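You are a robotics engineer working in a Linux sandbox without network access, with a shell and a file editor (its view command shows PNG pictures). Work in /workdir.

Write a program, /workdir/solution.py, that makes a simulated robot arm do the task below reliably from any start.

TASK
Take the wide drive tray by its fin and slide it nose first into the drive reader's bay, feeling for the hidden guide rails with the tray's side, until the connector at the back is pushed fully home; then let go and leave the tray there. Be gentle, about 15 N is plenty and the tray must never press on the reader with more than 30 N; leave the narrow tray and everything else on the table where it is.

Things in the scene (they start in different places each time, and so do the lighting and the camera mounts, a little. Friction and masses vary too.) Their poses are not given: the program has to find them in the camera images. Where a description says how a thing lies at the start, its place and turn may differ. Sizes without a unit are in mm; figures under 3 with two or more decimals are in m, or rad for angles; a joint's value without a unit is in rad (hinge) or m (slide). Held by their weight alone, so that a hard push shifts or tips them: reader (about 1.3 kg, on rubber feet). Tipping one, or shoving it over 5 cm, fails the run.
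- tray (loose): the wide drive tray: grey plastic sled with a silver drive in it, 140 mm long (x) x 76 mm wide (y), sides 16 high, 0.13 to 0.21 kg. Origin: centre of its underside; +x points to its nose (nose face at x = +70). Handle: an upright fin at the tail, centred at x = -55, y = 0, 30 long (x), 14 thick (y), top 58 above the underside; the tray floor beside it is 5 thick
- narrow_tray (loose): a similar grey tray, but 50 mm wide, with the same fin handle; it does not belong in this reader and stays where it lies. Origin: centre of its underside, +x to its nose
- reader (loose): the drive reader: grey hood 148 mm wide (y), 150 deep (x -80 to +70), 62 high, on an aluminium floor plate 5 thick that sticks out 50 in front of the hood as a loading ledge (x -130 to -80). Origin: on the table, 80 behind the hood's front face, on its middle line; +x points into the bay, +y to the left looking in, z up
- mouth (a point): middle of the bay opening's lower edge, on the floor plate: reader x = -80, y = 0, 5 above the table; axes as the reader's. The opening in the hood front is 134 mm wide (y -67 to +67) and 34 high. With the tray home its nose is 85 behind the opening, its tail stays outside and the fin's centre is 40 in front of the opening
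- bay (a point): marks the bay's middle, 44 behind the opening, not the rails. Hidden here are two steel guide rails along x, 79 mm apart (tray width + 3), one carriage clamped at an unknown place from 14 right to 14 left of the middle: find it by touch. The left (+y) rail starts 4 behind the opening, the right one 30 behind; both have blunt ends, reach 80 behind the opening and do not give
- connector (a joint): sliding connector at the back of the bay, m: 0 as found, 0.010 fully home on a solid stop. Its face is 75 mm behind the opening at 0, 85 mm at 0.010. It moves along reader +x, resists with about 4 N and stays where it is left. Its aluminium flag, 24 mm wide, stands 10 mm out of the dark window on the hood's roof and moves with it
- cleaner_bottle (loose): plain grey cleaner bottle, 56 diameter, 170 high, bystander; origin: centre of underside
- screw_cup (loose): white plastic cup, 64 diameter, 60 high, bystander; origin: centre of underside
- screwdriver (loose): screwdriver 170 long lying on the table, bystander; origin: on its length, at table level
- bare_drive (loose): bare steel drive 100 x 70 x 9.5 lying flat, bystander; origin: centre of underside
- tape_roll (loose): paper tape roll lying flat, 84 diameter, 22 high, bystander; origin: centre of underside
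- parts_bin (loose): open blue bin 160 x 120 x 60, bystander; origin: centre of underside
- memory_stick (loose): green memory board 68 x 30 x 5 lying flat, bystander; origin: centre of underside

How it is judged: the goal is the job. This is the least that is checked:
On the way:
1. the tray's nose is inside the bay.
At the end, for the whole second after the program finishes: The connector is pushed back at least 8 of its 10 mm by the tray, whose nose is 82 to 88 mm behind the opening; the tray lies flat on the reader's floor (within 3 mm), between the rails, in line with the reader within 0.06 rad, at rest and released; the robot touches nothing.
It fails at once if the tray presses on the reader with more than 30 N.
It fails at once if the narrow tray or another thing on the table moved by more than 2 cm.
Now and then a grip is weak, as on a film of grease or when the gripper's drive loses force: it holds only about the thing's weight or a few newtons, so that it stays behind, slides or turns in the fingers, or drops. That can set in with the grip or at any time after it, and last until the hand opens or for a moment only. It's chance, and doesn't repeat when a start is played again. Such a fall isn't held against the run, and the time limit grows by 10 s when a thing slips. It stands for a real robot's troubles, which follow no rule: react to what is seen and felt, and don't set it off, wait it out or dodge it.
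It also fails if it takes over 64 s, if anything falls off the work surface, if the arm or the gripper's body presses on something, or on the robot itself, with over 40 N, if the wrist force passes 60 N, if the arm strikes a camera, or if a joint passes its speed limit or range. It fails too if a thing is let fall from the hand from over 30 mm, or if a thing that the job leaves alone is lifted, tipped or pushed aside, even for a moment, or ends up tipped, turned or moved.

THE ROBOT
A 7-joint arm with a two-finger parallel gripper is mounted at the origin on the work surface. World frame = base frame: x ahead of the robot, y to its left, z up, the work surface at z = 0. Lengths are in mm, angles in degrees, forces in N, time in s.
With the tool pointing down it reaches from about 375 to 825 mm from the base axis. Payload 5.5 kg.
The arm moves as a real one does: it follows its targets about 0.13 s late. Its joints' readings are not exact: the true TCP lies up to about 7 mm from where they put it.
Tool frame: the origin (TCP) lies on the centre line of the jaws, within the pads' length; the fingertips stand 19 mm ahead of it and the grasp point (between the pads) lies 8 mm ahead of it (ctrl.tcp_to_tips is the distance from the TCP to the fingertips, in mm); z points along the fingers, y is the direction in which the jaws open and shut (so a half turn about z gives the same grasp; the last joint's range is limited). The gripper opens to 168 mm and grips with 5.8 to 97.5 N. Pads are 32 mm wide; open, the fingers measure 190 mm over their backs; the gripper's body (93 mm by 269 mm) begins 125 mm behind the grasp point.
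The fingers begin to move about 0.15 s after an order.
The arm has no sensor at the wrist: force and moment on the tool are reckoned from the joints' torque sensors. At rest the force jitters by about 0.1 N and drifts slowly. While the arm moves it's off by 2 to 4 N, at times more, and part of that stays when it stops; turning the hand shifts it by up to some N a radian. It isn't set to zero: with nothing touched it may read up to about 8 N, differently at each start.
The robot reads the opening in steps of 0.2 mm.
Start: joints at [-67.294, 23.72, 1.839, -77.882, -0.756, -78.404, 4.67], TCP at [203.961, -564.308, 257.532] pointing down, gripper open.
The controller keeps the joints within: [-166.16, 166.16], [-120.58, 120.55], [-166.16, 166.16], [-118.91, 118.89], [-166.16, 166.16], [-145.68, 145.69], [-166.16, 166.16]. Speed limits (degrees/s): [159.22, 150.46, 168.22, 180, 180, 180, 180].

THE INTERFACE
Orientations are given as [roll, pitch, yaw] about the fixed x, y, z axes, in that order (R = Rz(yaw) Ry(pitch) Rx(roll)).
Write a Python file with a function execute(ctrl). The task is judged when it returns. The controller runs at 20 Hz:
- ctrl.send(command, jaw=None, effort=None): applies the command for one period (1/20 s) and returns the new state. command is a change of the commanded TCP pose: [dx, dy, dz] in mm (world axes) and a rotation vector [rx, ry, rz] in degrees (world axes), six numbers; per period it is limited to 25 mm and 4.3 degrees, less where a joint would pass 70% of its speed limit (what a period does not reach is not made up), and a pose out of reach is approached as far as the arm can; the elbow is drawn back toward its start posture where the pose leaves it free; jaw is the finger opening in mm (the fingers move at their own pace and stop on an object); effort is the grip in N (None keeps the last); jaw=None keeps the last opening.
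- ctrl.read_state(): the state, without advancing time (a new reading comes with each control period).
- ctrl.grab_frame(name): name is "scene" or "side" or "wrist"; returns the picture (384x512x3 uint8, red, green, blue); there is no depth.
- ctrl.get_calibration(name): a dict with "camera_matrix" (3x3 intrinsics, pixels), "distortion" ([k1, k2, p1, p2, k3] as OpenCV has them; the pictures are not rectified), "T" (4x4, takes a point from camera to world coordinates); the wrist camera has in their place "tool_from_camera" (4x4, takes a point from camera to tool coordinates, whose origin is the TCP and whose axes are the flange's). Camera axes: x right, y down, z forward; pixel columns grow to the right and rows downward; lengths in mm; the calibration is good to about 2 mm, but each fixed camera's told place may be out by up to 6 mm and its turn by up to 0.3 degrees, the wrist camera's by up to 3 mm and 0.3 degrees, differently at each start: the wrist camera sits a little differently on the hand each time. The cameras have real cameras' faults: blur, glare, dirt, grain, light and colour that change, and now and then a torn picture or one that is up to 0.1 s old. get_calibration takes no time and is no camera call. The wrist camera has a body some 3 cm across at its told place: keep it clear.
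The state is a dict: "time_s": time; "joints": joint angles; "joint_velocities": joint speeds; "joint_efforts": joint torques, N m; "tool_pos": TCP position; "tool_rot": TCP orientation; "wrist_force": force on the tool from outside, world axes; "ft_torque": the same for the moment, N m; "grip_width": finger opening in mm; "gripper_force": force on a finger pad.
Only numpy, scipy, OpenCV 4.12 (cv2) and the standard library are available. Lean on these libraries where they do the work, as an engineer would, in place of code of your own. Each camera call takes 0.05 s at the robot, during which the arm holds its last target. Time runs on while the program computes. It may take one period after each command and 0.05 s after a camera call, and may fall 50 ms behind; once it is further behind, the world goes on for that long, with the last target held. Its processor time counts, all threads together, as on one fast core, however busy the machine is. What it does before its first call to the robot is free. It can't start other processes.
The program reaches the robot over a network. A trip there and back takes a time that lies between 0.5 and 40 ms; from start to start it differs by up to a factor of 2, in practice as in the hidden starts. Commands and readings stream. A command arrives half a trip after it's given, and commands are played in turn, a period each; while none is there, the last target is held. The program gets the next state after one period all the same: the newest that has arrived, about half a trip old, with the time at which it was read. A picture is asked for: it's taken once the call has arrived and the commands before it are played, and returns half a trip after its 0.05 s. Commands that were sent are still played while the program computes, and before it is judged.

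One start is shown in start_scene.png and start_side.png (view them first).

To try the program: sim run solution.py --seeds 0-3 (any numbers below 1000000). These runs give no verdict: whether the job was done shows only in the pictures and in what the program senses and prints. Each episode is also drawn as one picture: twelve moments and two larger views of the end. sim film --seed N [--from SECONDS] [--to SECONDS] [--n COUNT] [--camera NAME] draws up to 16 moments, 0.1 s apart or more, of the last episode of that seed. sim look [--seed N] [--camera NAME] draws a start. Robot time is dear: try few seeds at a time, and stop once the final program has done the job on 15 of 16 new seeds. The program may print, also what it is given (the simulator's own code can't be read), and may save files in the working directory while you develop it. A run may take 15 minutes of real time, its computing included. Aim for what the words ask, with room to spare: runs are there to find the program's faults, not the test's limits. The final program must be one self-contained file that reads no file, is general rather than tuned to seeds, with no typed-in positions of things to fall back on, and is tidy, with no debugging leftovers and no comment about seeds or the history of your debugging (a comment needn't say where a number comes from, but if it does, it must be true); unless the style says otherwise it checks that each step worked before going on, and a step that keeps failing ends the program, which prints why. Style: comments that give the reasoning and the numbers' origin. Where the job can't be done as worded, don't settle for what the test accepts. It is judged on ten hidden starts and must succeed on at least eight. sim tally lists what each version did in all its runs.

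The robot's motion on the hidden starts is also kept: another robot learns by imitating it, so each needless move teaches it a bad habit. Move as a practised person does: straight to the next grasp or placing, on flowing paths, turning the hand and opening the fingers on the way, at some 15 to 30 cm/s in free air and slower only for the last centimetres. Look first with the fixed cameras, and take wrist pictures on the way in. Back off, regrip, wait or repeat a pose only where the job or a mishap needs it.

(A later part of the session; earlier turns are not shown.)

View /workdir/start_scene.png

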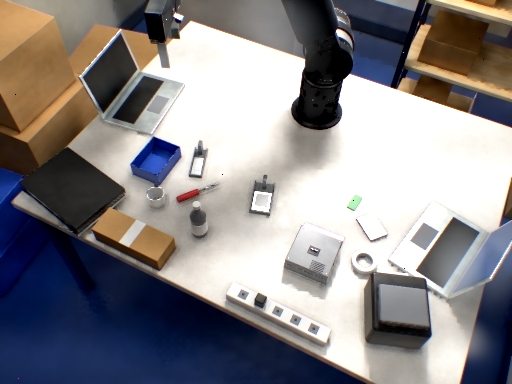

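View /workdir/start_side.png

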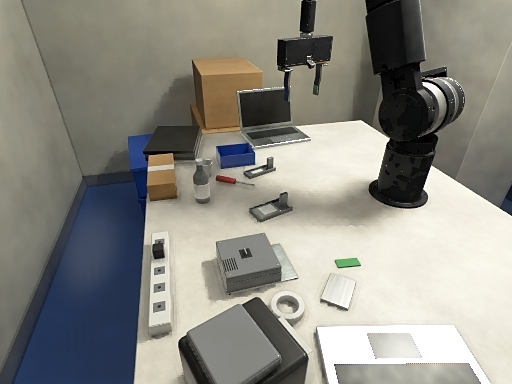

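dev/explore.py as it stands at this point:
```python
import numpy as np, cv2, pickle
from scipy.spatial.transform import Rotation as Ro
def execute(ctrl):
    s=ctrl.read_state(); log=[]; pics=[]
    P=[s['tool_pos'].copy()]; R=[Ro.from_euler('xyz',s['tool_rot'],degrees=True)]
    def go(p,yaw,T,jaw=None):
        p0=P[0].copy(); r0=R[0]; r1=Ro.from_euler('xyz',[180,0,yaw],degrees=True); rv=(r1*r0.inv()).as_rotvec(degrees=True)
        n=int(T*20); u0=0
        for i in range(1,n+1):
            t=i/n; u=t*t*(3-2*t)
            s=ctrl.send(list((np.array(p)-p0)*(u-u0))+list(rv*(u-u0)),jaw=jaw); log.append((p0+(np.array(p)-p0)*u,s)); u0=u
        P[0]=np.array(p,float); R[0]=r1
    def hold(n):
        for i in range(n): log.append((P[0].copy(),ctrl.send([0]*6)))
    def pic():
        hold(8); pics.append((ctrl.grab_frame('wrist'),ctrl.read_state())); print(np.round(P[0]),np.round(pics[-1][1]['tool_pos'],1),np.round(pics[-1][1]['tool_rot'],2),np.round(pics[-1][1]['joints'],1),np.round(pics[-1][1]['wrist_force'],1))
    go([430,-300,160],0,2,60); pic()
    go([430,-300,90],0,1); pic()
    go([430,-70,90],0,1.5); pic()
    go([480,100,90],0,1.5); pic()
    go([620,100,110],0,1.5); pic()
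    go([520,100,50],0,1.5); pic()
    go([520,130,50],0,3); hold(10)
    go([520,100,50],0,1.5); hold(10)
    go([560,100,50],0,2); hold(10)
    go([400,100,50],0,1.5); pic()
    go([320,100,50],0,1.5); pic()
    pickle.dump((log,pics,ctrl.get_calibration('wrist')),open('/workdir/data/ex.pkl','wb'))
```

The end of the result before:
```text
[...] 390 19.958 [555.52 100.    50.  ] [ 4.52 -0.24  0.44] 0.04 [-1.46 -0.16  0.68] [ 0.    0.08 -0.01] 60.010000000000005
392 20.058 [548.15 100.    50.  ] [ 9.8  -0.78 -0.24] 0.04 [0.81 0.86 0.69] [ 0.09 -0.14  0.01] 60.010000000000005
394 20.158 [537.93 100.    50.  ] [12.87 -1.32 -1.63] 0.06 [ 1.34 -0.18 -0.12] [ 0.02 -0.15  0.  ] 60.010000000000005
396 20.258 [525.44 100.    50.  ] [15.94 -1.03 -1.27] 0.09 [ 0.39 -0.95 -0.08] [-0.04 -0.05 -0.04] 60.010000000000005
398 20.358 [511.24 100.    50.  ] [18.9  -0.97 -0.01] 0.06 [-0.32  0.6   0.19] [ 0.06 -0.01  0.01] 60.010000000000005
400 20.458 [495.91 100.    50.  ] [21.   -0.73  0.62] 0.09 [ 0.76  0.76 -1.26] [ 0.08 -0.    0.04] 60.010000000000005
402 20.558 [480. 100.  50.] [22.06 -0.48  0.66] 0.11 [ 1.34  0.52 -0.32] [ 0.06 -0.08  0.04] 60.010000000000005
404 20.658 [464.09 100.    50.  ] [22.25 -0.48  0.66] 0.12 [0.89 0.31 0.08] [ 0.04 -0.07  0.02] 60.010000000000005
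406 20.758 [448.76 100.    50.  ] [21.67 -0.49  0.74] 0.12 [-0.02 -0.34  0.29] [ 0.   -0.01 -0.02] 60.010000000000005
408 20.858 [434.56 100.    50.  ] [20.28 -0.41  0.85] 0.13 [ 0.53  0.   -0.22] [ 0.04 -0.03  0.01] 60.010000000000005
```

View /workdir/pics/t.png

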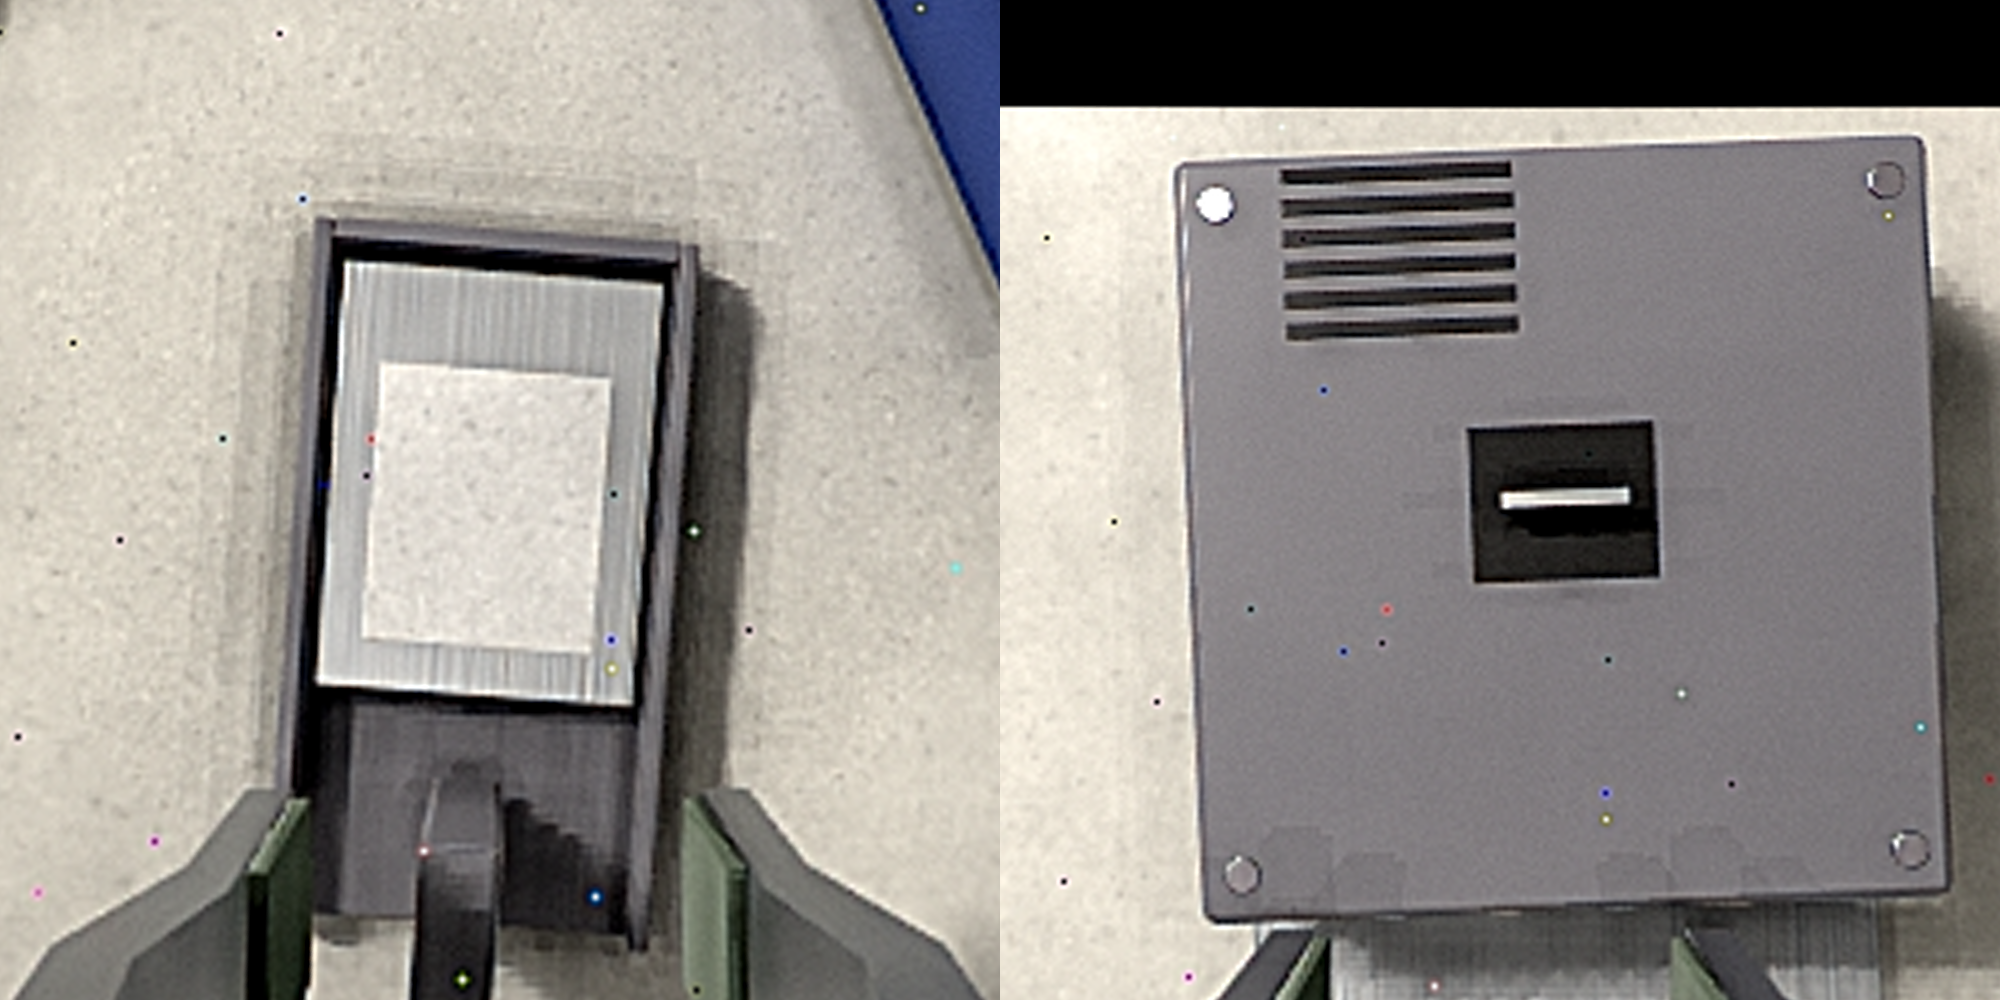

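```bash
cd /workdir; cat > dev/vis.py <<'E'
import cv2
import numpy as np
from scipy.spatial.transform import Rotation

cv2.setNumThreads(1)

def pose(xyz=(0, 0, 0), yaw=0.0):
    T = np.eye(4)
    T[:3, :3] = Rotation.from_euler("z", yaw, degrees=True).as_matrix()
    T[:3, 3] = xyz
    return T

def apply(T, points):
    return np.asarray(points, float) @ T[:3, :3].T + T[:3, 3]

def heading(T):
    return np.degrees(np.arctan2(T[1, 0], T[0, 0]))

def rectangle(x0, x1, y0, y1, z):
    return np.array([[x0, y0, z], [x1, y0, z], [x1, y1, z], [x0, y1, z]], float)

def block(x0, x1, y0, y1, z0, z1):
    return np.vstack([rectangle(x0, x1, y0, y1, z0), rectangle(x0, x1, y0, y1, z1)])

class Look:
    def __init__(s, parts, z, box): s.parts, s.z, s.box = parts, z, box

def tray_look(w):
    h = w / 2
    return Look([(block(-70, 70, -h, h, 0, 16), .3), (rectangle(-23, 62, 6 - h, h - 6, 14), .6),
                 (rectangle(-13, 42, 15 - h, h - 15, 14), .95), (block(-70, -40, -7, 7, 16, 58), .3)], 14, (-92, 88, -h - 14, h + 14))
WIDE, NARROW = tray_look(76), tray_look(50)
READER = Look([(rectangle(-130, -80, -74, 74, 5), .75), (block(-80, 70, -74, 74, 0, 62), .3), (rectangle(-80, 70, -74, 74, 62), .45),
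               (rectangle(-15, 15, -18, 18, 62), .1), (rectangle(34, 68, 7, 53, 62), .3)], 62, (-104, 104, -98, 98))

class View:
    def __init__(s, rgb, cal, T):
        s.K = cal["camera_matrix"]; s.T = T
        s.gray = cv2.undistort(cv2.cvtColor(rgb, cv2.COLOR_RGB2GRAY), s.K, cal["distortion"]).astype(np.float32)
        s.P = s.K @ np.linalg.inv(T)[:3]
    def project(s, p):
        q = p @ s.P[:, :3].T + s.P[:, 3]
        return q[..., :2] / q[..., 2:]

def match(view, look, centre, span, yaws, step, count=1):
    x0, x1, y0, y1 = look.box
    n = int(span / step)
    size = np.array([int((y1 - y0) / step), int((x1 - x0) / step)])
    ray = np.append(centre, look.z) - view.T[:3, 3]
    found = []
    for yaw in yaws:
        frame = pose([*centre, look.z], yaw)
        slant = (ray @ frame[:3, :3])[:2] / ray[2]
        template = np.ones(size * 3, np.float32)
        for corners, shade in look.parts:
            flat = corners[:, :2] - np.outer(corners[:, 2] - look.z, slant)
            px = ((flat - [x0, y0]) / step * 3 + 1) * 16
            cv2.fillConvexPoly(template, cv2.convexHull(px.astype(np.int32)), shade, shift=4)
        template = cv2.GaussianBlur(cv2.resize(template, size[::-1], interpolation=cv2.INTER_AREA), (0, 0), .8)
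        grid = np.array([[step, 0, x0 - n * step], [0, step, y0 - n * step], [0, 0, 0], [0, 0, 1]])
        top = cv2.warpPerspective(view.gray, view.P @ frame @ grid, size[::-1] + 2 * n, flags=cv2.INTER_LINEAR | cv2.WARP_INVERSE_MAP, borderMode=cv2.BORDER_REPLICATE)
        score = cv2.matchTemplate(top, template, cv2.TM_CCOEFF_NORMED)
        for _ in range(count):
            _, best, _, at = cv2.minMaxLoc(score)
            xy = apply(frame, [*((np.array(at) - n) * step), 0])[:2]
            found.append((best, pose([*xy, 0], yaw)))
            cv2.circle(score, at, int(50 / step), -1, -1)
    found.sort(key=lambda f: -f[0])
    kept = []
    for f in found:
        if all(np.linalg.norm(f[1][:3, 3] - k[1][:3, 3]) > 50 for k in kept):
            kept.append(f)
    return kept[:count]
E
cat > dev/t1.py <<'E'
import sys,pickle,time; sys.path.insert(0,'dev')
from vis import *
for k in range(8):
    d=pickle.load(open(f'data/g{k}.pkl','rb'))
    v=View(d['scene'][0],d['cal_scene'],d['cal_scene']['T']); v2=View(d['side'][0],d['cal_side'],d['cal_side']['T'])
    t=time.process_time()
    for name,L in (('W',WIDE),('N',NARROW),('R',READER)):
        c=match(v,L,np.array([550,0.]),480,np.arange(-40,41,10),4,3)
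        out=[]
        for s,T in c:
            s2,T2=match(v,L,T[:2,3],12,heading(T)+np.arange(-8,8.1,2),2)[0]
            s3,T3=match(v2,L,T2[:2,3],16,[heading(T2)],2)[0]
            out.append('%.2f %.2f side %.2f (%4.0f %4.0f %3.0f)'%(s,s2,s3,*T2[:2,3],heading(T2)))
        print(k,name,' | '.join(out))
    print(time.process_time()-t)
E
python dev/t1.py
```

```text
0 W 0.88 0.88 side 0.93 ( 480 -260 -14) | 0.67 0.64 side 0.45 ( 503  -70  18) | 0.64 0.60 side -0.05 ( 779 -158 -48)
0 N 0.82 0.81 side 0.85 ( 502  -71   8) | 0.67 0.62 side -0.17 ( 785 -155 -40) | 0.66 0.57 side 0.72 ( 477 -271 -16)
0 R 0.87 0.82 side 0.74 ( 678   47 -16) | 0.80 0.75 side 0.69 ( 609 -469   2) | 0.79 0.78 side 0.70 (  70 -420   2)
0.18620245700000004
1 W 0.90 0.89 side 0.85 ( 488 -170   0) | 0.62 0.56 side 0.28 ( 717 -127 -38) | 0.57 0.53 side 0.58 ( 482 -280 -14)
1 N 0.84 0.88 side 0.86 ( 484 -271  -6) | 0.71 0.62 side 0.69 ( 488 -182  -2) | 0.66 0.56 side 0.22 ( 721 -111  -6)
1 R 0.91 0.90 side 0.69 ( 639   97  10) | 0.78 0.73 side 0.73 ( 643 -458 -12) | 0.73 0.70 side 0.62 ( 211 -223 -36)
0.245594702
2 W 0.76 0.75 side 0.86 ( 560  -98   4) | 0.70 0.65 side 0.58 ( 539 -332  -8) | 0.52 0.47 side 0.34 ( 486  468  48)
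2 N 0.83 0.85 side 0.87 ( 542 -322  -6) | 0.66 0.59 side 0.74 ( 560 -116   4) | 0.61 0.48 side 0.35 ( 683 -188 -16)
2 R 0.82 0.80 side 0.84 ( 618 -480  -4) | 0.75 0.72 side 0.59 ( 585   46 -22) | 0.74 0.66 side 0.48 ( 371  631 -36)
0.23337157099999994
3 W 0.83 0.86 side 0.84 ( 476 -296  -4) | 0.59 0.58 side 0.51 ( 460  -78   2) | 0.58 0.55 side 0.59 ( 427 -118 -46)
3 N 0.85 0.86 side 0.86 ( 461  -69   6) | 0.63 0.58 side 0.64 ( 474 -310  -4) | 0.58 0.51 side 0.56 ( 323  563 -14)
3 R 0.86 0.80 side 0.67 ( 706   68  -6) | 0.84 0.77 side 0.81 ( 616 -445  28) | 0.72 0.64 side 0.42 ( 360  621 -36)
0.14747272700000003
4 W 0.75 0.79 side 0.91 ( 462 -222   4) | 0.65 0.62 side 0.38 ( 673 -288 -30) | 0.63 0.61 side 0.44 ( 522  -68  18)
4 N 0.78 0.76 side 0.91 ( 522  -74  12) | 0.65 0.55 side 0.74 ( 462 -236   2) | 0.63 0.57 side 0.39 ( 675 -283 -18)
4 R 0.83 0.80 side 0.88 ( 652  120 -14) | 0.79 0.78 side 0.84 ( 601 -423 -12) | 0.68 0.65 side 0.56 ( 316  112  16)
0.1882517779999997
5 W 0.87 0.87 side 0.88 ( 431 -189   4) | 0.66 0.62 side 0.53 ( 424  -32   0) | 0.64 0.59 side -0.15 ( 773 -131 -48)
5 N 0.87 0.86 side 0.83 ( 422  -24   2) | 0.72 0.62 side 0.73 ( 432 -202   4) | 0.65 0.59 side -0.16 ( 773 -131 -48)
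5 R 0.87 0.87 side 0.75 ( 575  109 -12) | 0.81 0.76 side 0.65 ( 537 -368   8) | 0.77 0.78 side 0.68 ( -14 -401  -2)
0.15780357600000006
6 W 0.87 0.88 side 0.90 ( 478 -236   0) | 0.69 0.64 side 0.44 ( 759 -295 -40) | 0.64 0.62 side -0.15 ( 762 -112 -48)
6 N 0.88 0.90 side 0.84 ( 541 -382 -10) | 0.75 0.65 side 0.79 ( 476 -250   0) | 0.65 0.57 side 0.41 ( 756 -299 -38)
6 R 0.85 0.82 side 0.85 ( 642  226  -2) | 0.73 0.73 side 0.88 ( 610 -504  -6) | 0.66 0.62 side 0.38 (  58   -8   2)
0.14112922800000005
7 W 0.89 0.94 side 0.92 ( 466 -337 -16) | 0.56 0.55 side 0.60 ( 451 -112  -6) | 0.51 0.52 side 0.38 ( 667  521  20)
7 N 0.94 0.93 side 0.93 ( 452 -102   0) | 0.73 0.67 side 0.69 ( 462 -347 -20) | 0.61 0.50 side 0.27 ( 630    8   0)
7 R 0.90 0.92 side 0.75 ( 666   68   2) | 0.79 0.68 side 0.43 ( 636 -455 -12) | 0.67 0.63 side 0.46 ( 357  639 -36)
0.1437080199999996
```

```bash
cd /workdir; python - <<'E'
import re
s=open('dev/vis.py').read()
s=s.replace("cv2.cvtColor(rgb, cv2.COLOR_RGB2GRAY)","cv2.max(cv2.cvtColor(rgb, cv2.COLOR_RGB2GRAY), cv2.max(rgb[..., 0], rgb[..., 2]))")
s+='''
ROOF = Look([(rectangle(-80, 70, -74, 74, 62), .45), (rectangle(-15, 15, -18, 18, 62), .1), (rectangle(34, 68, 7, 53, 62), .3)], 62, (-70, 66, -62, 62))

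class Outline:
    """edges sampled every few mm"""
    def __init__(s, loops, solid, gap=5):
        pts, tan, sign, ident = [], [], [], []
        for corners, polarity, sides in loops:
            for i in sides:
                a, b = corners[i], corners[(i + 1) % 4]
                L = np.linalg.norm(b - a)
                u = np.linspace(3, L - 3, int(L / gap))[:, None]
                pts.append(a + u * (b - a) / L); tan.append(np.tile((b - a) / L, (len(u), 1))); sign += [polarity] * len(u); ident += [len(pts)] * len(u)
        s.points, s.tangents, s.sign, s.ident, s.solid = np.vstack(pts), np.vstack(tan), np.array(sign), np.array(ident), solid

ALL = (0, 1, 2, 3)
TRAY_EDGES = Outline([(rectangle(-70, 70, -38, 38, 16), -1, (0, 1, 2)), (rectangle(-23, 62, -32, 32, 14), 1, ALL), (rectangle(-13, 42, -23, 23, 14), 1, ALL)], [([-70, -7, 0], [-40, 7, 58])], 4)
HOOD = ([-80, -74, 0], [70, 74, 62])
READER_EDGES = Outline([(rectangle(-80, 70, -74, 74, 62), 0, ALL), (rectangle(-130, -80, -74, 74, 5), 0, (0, 2, 3)), (rectangle(-80, 70, -74, 74, 1), -1, (0, 1, 2)), (rectangle(-15, 15, -18, 18, 62), -1, ALL)], [HOOD])

def hidden(points, eye, T, box):
    inv = np.linalg.inv(T)
    p, e = apply(inv, points), apply(inv, eye)
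    d = p - e + 1e-9
    a, b = (np.array(box[0]) + .5 - e) / d, (np.array(box[1]) - .5 - e) / d
    near, far = np.minimum(a, b).max(1), np.maximum(a, b).min(1)
    return (near < far) & (near < 1)

class Probe:
    REACH = 24
    def __init__(s, view, outline, T, blockers, reach):
        p = apply(T, outline.points)
        uv = view.project(p)
        ok = np.all((uv > 4) & (uv < np.array(view.gray.shape[::-1]) - 5), axis=1)
        for B, box in [(T, b) for b in outline.solid] + list(blockers):
            ok &= ~hidden(p, view.T[:3, 3], B, box)
        p, uv = p[ok], uv[ok]
        s.ok = ok; s.uv = uv
        t = view.project(p + outline.tangents[ok] @ T[:3, :3].T) - uv
        t /= np.linalg.norm(t, axis=1, keepdims=True)
        n = np.column_stack([t[:, 1], -t[:, 0]])   # inward
        s.n = n
        depth = p @ view.P[2, :3] + view.P[2, 3]
        g = (n @ view.P[:2, :3] - (n * uv).sum(1, keepdims=True) * view.P[2, :3]) / depth[:, None] @ T[:3, :3]
        s.J = np.hstack([g, np.cross(outline.points[ok], g) * np.pi / 180])
        s.offsets = np.arange(-reach, reach + .1, .5)
        s.sign = outline.sign[ok]; s.ident = outline.ident[ok]
        if not len(p): return
        o = np.arange(-reach - 1, reach + 1.1, .5)
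        line = uv[:, None] + o[None, :, None] * n[:, None]
        prof = sum(cv2.remap(view.gray, (line + k * t[:, None]).astype(np.float32), None, cv2.INTER_LINEAR, borderMode=cv2.BORDER_REPLICATE) for k in (-2, -1, 0, 1, 2)) / 5
        grad = (prof[:, 4:] - prof[:, :-4]) / (np.percentile(prof, 90) + 10)
        s.grad = np.where(s.sign[:, None] == 0, np.abs(grad), np.maximum(grad * s.sign[:, None], 0))

def nudge(T, d):
    D = np.eye(4); D[:3, :3] = Rotation.from_rotvec(d[3:], degrees=True).as_matrix(); D[:3, 3] = d[:3]
    return T @ D

def sweep(views, outline, T, blockers, span, turn, step, reach):
    ax = np.arange(-span, span + .1, step)
    moves = np.array(np.meshgrid(ax, ax, 0, 0, 0, np.arange(-turn, turn + .1, 1.0))).reshape(6, -1)
    score = 0
    for v in views:
        e = Probe(v, outline, T, blockers, reach)
        if not len(e.uv): continue
        g = cv2.GaussianBlur(e.grad / (e.grad + .1), (7, 1), 1.2); g[:, [0, -1]] = 0
        k = np.clip(np.rint((e.J @ moves + reach) * 2).astype(int), 0, g.shape[1] - 1)
        score = score + np.take_along_axis(g, k, 1).sum(0)
    return nudge(T, moves[:, np.argmax(score)])

def fit(views, outline, T, blockers, slack, reaches=(4, 3, 2, 2)):
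    prior = np.diag(1 / np.square(np.append(slack, 1.0)))
    total = np.zeros(7)
    for reach in reaches:
        J, r, w = [], [], []
        probes = []
        for v in views:
            e = Probe(v, outline, T, blockers, reach)
            if not len(e.uv): continue
            g = e.grad
            k = np.clip(np.argmax(g * np.exp(-.5 * (e.offsets / reach) ** 2), 1), 1, g.shape[1] - 2)
            a, b, c = (g[np.arange(len(k)), k + i] for i in (-1, 0, 1))
            e.r = e.offsets[k] + .5 * np.clip((c - a) / (2 * np.maximum(2 * b - a - c, 1e-6)), -1, 1)
            e.w = b ** 2 / (b ** 2 + .06 ** 2) * (np.abs(e.r) < reach - .3)
            J.append(np.column_stack([e.J, -e.sign])); r.append(e.r); w.append(e.w); probes.append(e)
        J, r, w = np.vstack(J), np.concatenate(r), np.concatenate(w)
        d = np.zeros(7); total[6] = 0
        for scale in (reach / 2, reach / 3, .6, .6):
            W = w / (1 + ((r - J @ d) / scale) ** 2)
            H = (J.T * W) @ J
            d = np.linalg.solve(H + prior, (J.T * W) @ r - prior @ total)
        total += d
        T = nudge(T, d[:6])
    res = r - J @ d
    return T, np.mean(w * (np.abs(res) < 1)), H, probes, d[6]

def draw(v, outline, T, blockers=(), sc=4, pad=25):
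    e = Probe(v, outline, T, blockers, 2)
    lo = np.maximum(e.uv.min(0) - pad, 0).astype(int); hi = (e.uv.max(0) + pad).astype(int)
    im = cv2.cvtColor(cv2.resize(v.gray[lo[1]:hi[1], lo[0]:hi[0]].clip(0, 255).astype('u1'), None, fx=sc, fy=sc, interpolation=cv2.INTER_CUBIC), cv2.COLOR_GRAY2BGR)
    for p in (e.uv - lo + .5) * sc - .5: cv2.circle(im, tuple(np.rint(p).astype(int)), 1, (0, 0, 255), -1)
    return im
def sheet(ims, name, cols=4):
    h = max(i.shape[0] for i in ims); w = max(i.shape[1] for i in ims)
    ims = [cv2.copyMakeBorder(i, 0, h - i.shape[0], 0, w - i.shape[1], 0) for i in ims]
    ims += [ims[0] * 0] * (-len(ims) % cols)
    cv2.imwrite(name, np.vstack([np.hstack(ims[i:i + cols]) for i in range(0, len(ims), cols)]))
'''
open('dev/vis.py','w').write(s)
E
cat > dev/t2.py <<'E'
import sys,pickle,time; sys.path.insert(0,'dev')
from vis import *
np.set_printoptions(precision=2,suppress=True,linewidth=200)
ims=[]
for k in range(8):
    d=pickle.load(open(f'data/g{k}.pkl','rb'))
    v=View(d['scene'][0],d['cal_scene'],d['cal_scene']['T']); v2=View(d['side'][0],d['cal_side'],d['cal_side']['T'])
    t=time.process_time()
    c=match(v,READER,np.array([550,0.]),480,np.arange(-40,41,10),4,4)
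    out=[];L=[]
    for s,T in c:
        s2,T2=match(v,ROOF,T[:2,3],24,np.arange(-44,45,4),3)[0]
        out.append('%.2f %.2f (%4.0f %4.0f %3.0f)'%(s,s2,*T2[:2,3],heading(T2))); L.append((s+s2,T2))
    print(k,' | '.join(out))
    T=max(L,key=lambda a:a[0])[1]
    T=sweep([v],READER_EDGES,T,[],6,8,2,8)
    T,q,*_=fit([v],READER_EDGES,T,[],[10,10,.01,.01,.01,5],(2,2))
    T2=sweep([v2],READER_EDGES,T,[],16,2,2,10)
    T2,q2,*_=fit([v2],READER_EDGES,T2,[],[10,10,.01,.01,.01,5],(2,2))
    print('   ',T[:2,3],heading(T).round(1),q.round(2),T2[:2,3],heading(T2).round(1),q2.round(2),time.process_time()-t)
    ims+=[draw(v,READER_EDGES,T,pad=10),draw(v2,READER_EDGES,T2,pad=10)]
sheet(ims,'pics/a.png')
log,pics,c=pickle.load(open('data/ex.pkl','rb'))
def wv(k):
    im,s=pics[k]; T=np.eye(4); T[:3,:3]=Rotation.from_euler('xyz',s['tool_rot'],degrees=True).as_matrix(); T[:3,3]=s['tool_pos']
    return View(im,c,T@c['tool_from_camera']),[(T,([-18,29,-200],[18,140,19])),(T,([-18,-140,-200],[18,-29,19])),(T,([-47,-140,-220],[47,140,-117]))]
ims=[]
for k,O,T0 in ((0,TRAY_EDGES,pose([476,-296,0],-4)),(1,TRAY_EDGES,pose([476,-296,0],-4)),(2,TRAY_EDGES,pose([476,-296,0],-4)),(3,READER_EDGES,pose([710,80,0],0)),(4,READER_EDGES,pose([710,80,0],0)),(5,READER_EDGES,pose([710,80,0],0))):
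    v,B=wv(k); t=time.process_time()
    T=sweep([v],O,T0,B,15,3,1.5,30); t1=time.process_time()
    T,q,H,pr,bl=fit([v],O,T,B,[10,10,5,.01,.01,5])
    print(k,T[:3,3],heading(T).round(2),q.round(2),bl,t1-t,time.process_time()-t1)
    e=pr[0]; print('   ',[(int(i),round(float(np.median(e.r[e.ident==i])),2),round(float(e.w[e.ident==i].mean()),2)) for i in np.unique(e.ident)])
    ims.append(draw(v,O,T,B,sc=3,pad=10))
sheet(ims,'pics/b.png',3)
E
python dev/t2.py
```

View /workdir/pics/a.png

View /workdir/pics/b.png

```text
0 0.87 0.89 ( 675   51  -8) | 0.78 0.41 (  95 -406 -12) | 0.69 0.37 (  38 -424 -16) | 0.68 0.47 ( 572 -479  44)
    [674.44  53.02] -10.4 0.76 [687.28  58.49] -11.9 0.87 0.2077260310000002
1 0.91 0.91 ( 637  102  12) | 0.73 0.35 ( 197 -243  32) | 0.70 0.45 ( 581   55   8) | 0.68 0.36 ( 191 -252  32)
    [635.46 101.82] 10.5 0.79 [632.55 100.82] 12.2 0.66 0.3753154969999999
2 0.75 0.90 ( 601   69  -8) | 0.74 0.35 ( 390  644  16) | 0.69 0.22 ( 584 -479  44) | 0.65 0.43 (1132  358  20)
    [600.96  71.6 ] -9.8 0.75 [609.29  67.24] -9.1 0.82 0.38933746199999986
3 0.86 0.92 ( 715   85   0) | 0.75 0.37 ( 581 -417   8) | 0.72 0.38 ( 348  636 -16) | 0.66 0.41 ( 640   45  -8)
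    [714.62  87.53] 1.8 0.73 [711.41  86.95] 1.5 0.83 0.38925929000000004
4 0.84 0.57 ( 645  125 -12) | 0.72 0.28 ( 603 -453 -44) | 0.69 0.38 ( 324  129 -44) | 0.68 0.41 ( 352  649  12)
    [645.57 125.64] -9.4 0.68 [656.2  128.96] -9.4 0.67 0.41255301099999997
5 0.87 0.92 ( 578  121  -8) | 0.77 0.32 ( -14 -417  16) | 0.67 0.35 ( 504 -371  44) | 0.66 0.41 (  20 -294  32)
    [577.38 120.49] -4.9 0.69 [582.21 128.24] -4.7 0.69 0.41455259600000005
6 0.85 0.78 ( 633  226   0) | 0.67 0.50 ( 792 -212 -44) | 0.66 0.30 (  57   -4 -32) | 0.64 0.23 ( 578 -498  44)
    [630.99 224.64] -3.1 0.63 [627.51 229.22] -2.8 0.76 0.43067189400000006
7 0.91 0.79 ( 674   67   0) | 0.67 0.46 ( 599   39  -4) | 0.66 0.48 ( 339  650  -8) | 0.66 0.34 ( 212 -280  28)
    [673.97  69.28] 0.8 0.69 [682.89  67.27] 1.4 0.81 0.4204290180000001
0 [ 473.36 -295.64  -16.78] -4.19 0.84 1.2902650814184946 0.0352347540000002 0.027834376999999577
    [(1, 1.59, 0.67), (2, 1.25, 0.97), (3, 1.4, 0.98), (4, -1.37, 0.99), (5, -1.95, 0.0), (6, -1.05, 0.99), (7, -1.58, 0.81), (8, -0.97, 0.97), (9, -1.26, 0.96), (10, -1.21, 0.95), (11, -1.12, 0.94)]
1 [ 473.63 -296.2   -10.3 ] -4.02 0.57 1.2891303299222632 0.04318631600000078 0.02627060099999934
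    [(1, 2.0, 0.0), (2, 2.0, 0.0), (3, 1.64, 0.61), (4, -1.31, 0.99), (5, -2.0, 0.0), (6, -1.17, 0.95), (7, -1.68, 0.56), (8, -0.96, 0.97), (9, -1.32, 0.96), (10, -1.4, 0.93), (11, -1.19, 0.94)]
2 [ 475.94 -287.59    1.51] -4.32 0.72 -0.1669756889622217 0.027980053000000282 0.01496018299999946
    [(2, -0.04, 0.86), (3, -0.21, 0.98), (5, 0.19, 0.83), (6, -2.0, 0.0), (7, 0.23, 0.87), (9, -0.18, 0.73), (10, 0.24, 0.98), (11, 0.01, 0.83)]
3 [711.36  85.36  -6.16] 2.1 0.78 0.0 0.03024986099999971 0.017963540000000222
    [(1, -0.23, 0.57), (3, -1.75, 0.15), (4, -0.16, 0.87), (5, -0.21, 0.91), (6, -1.48, 0.58), (7, 0.29, 0.99)]
4 [714.77  88.26   2.02] 2.13 0.86 -0.262769853839123 0.032133276999999794 0.019071358000000593
    [(1, 0.02, 0.92), (2, 0.01, 0.98), (3, -0.14, 0.98), (4, 0.18, 0.93), (5, -1.15, 0.12), (11, -1.39, 0.98), (12, 0.05, 0.98), (13, 0.46, 0.99), (14, -1.03, 0.98)]
5 [710.54  89.09   1.96] 2.31 0.79 0.0 0.030569355999999992 0.01661980599999957
    [(1, 0.06, 0.77), (3, 0.25, 0.86), (4, -0.01, 0.91), (5, -1.64, 0.45), (6, -0.53, 0.95), (7, 0.19, 0.99)]
```

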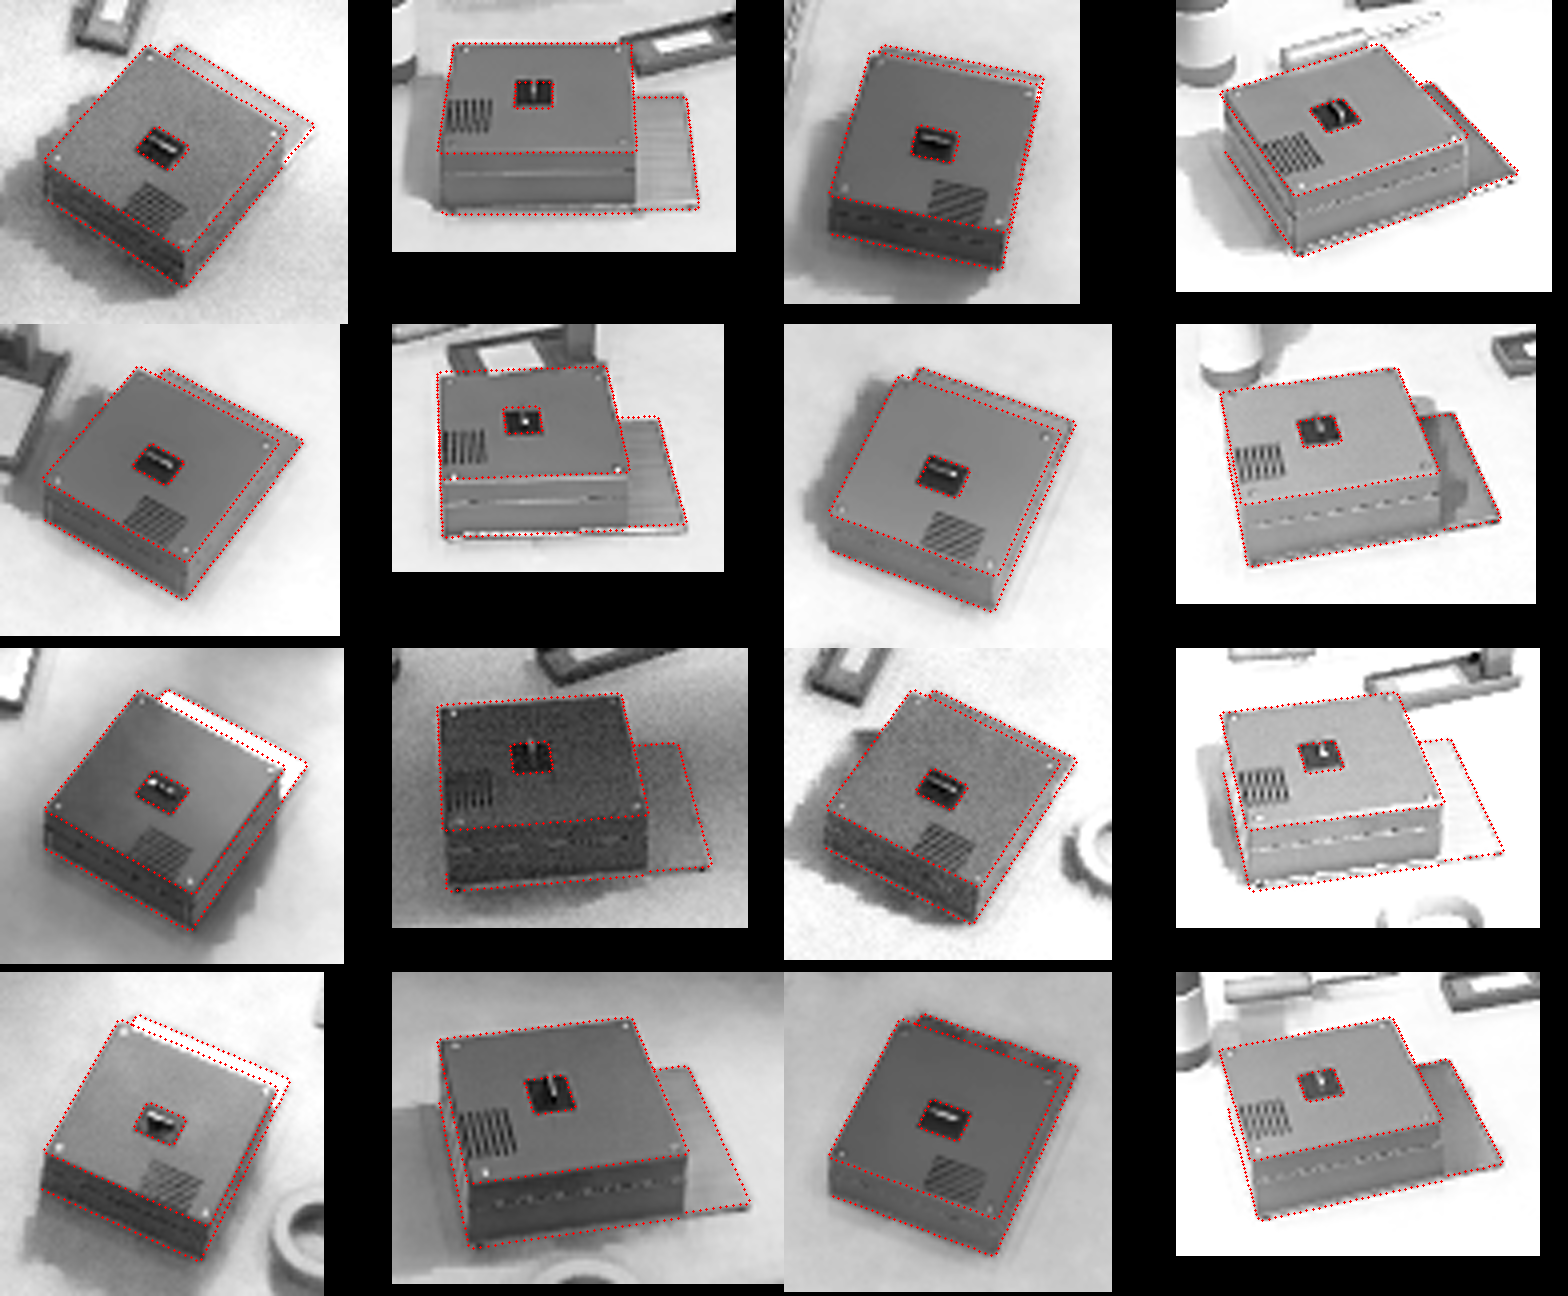

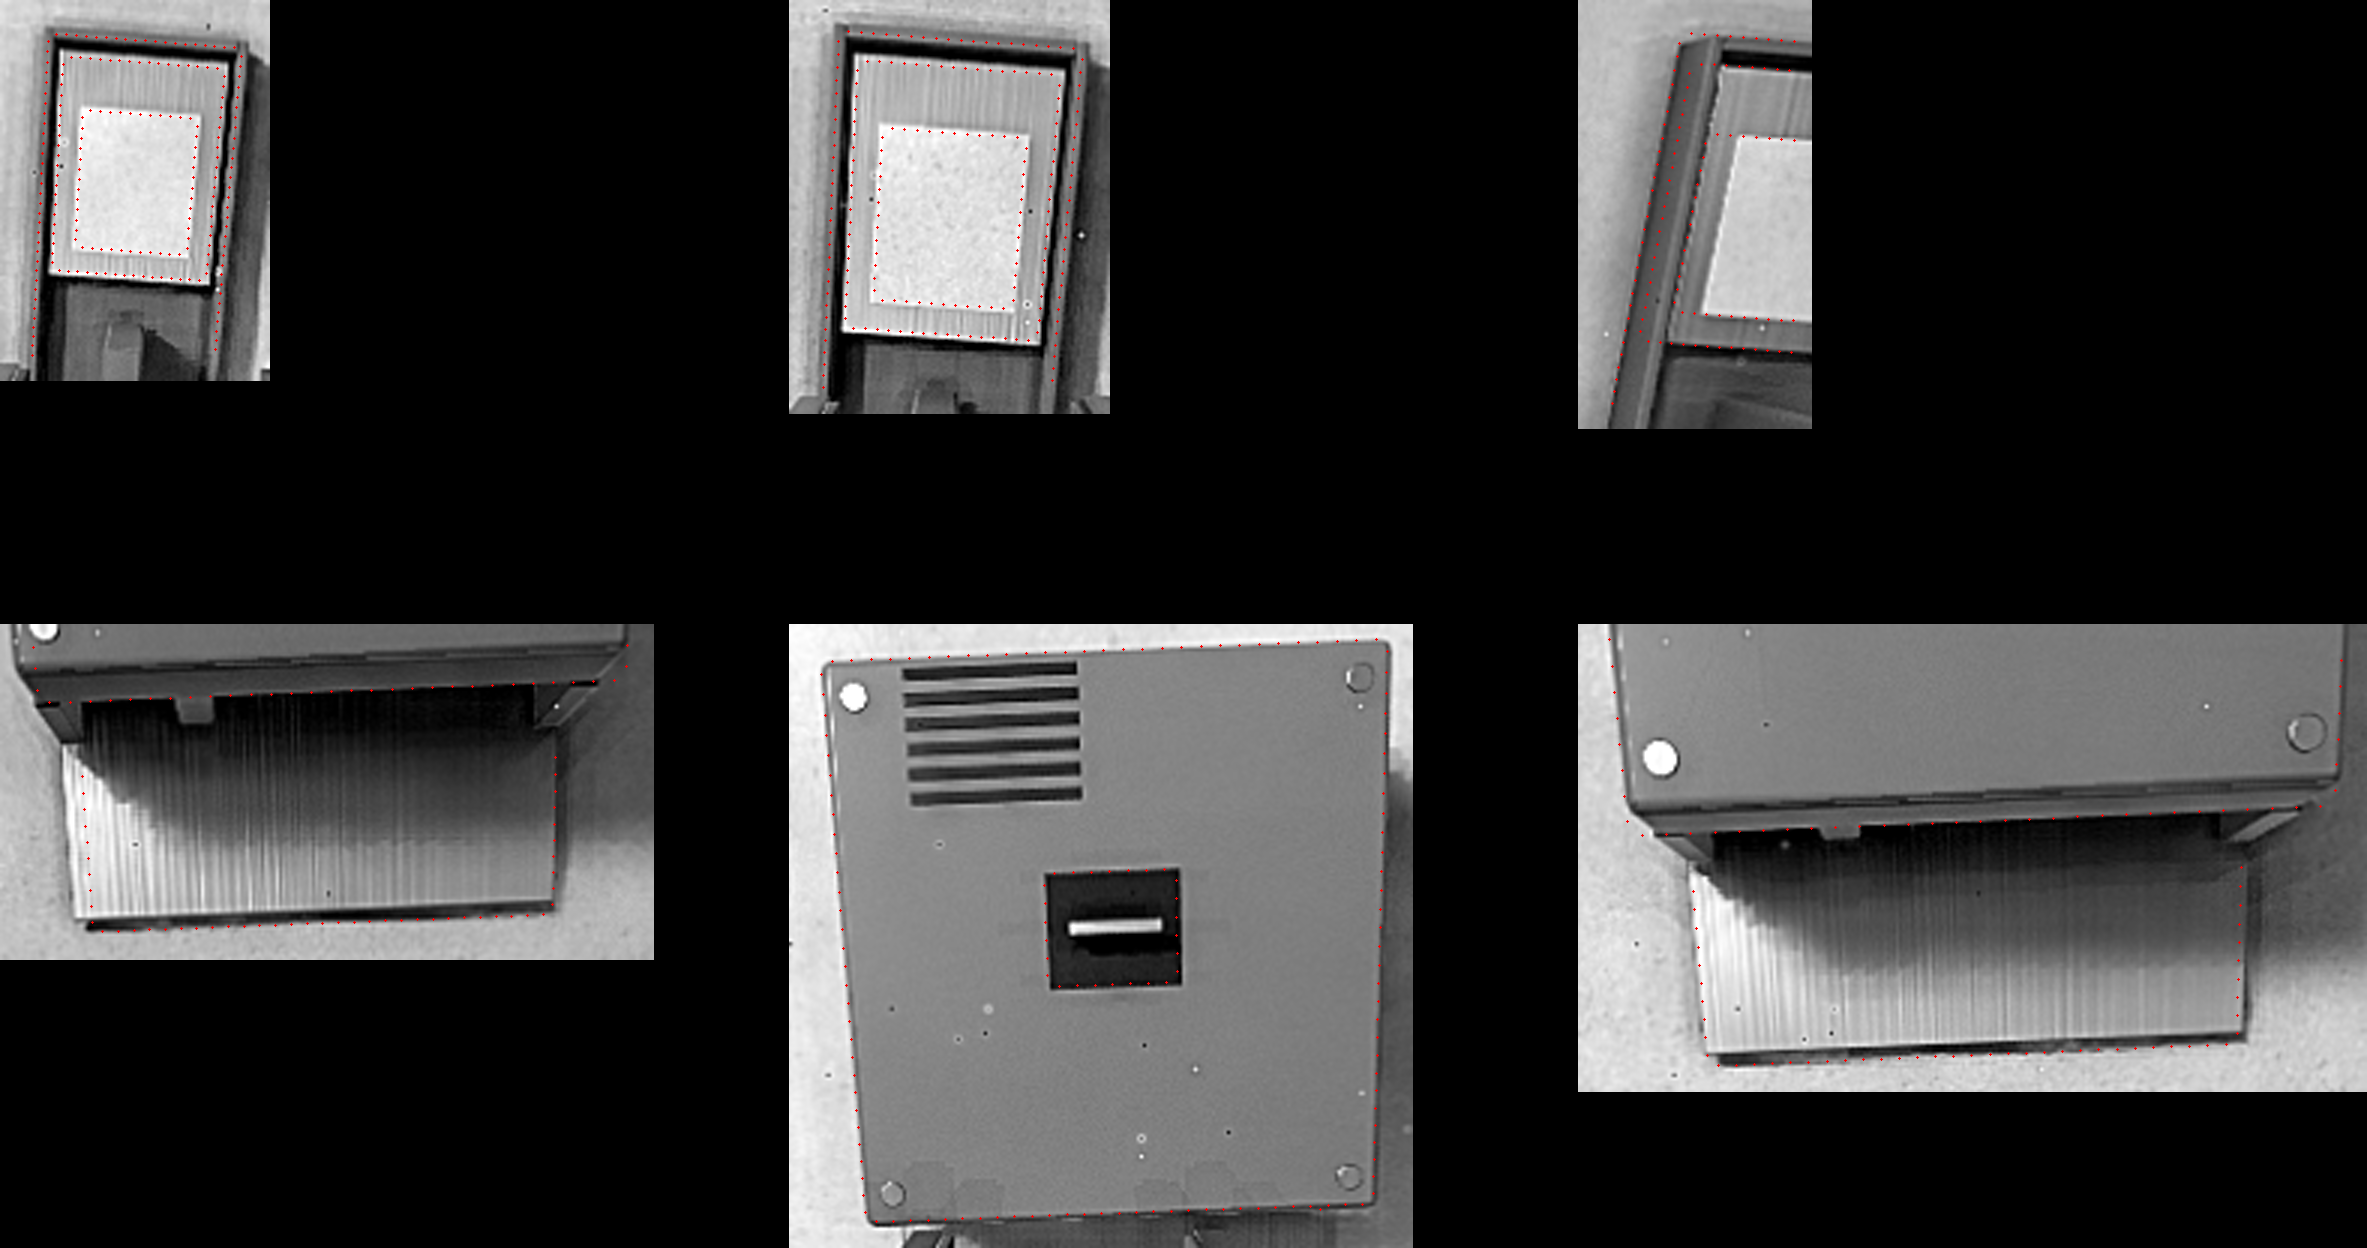

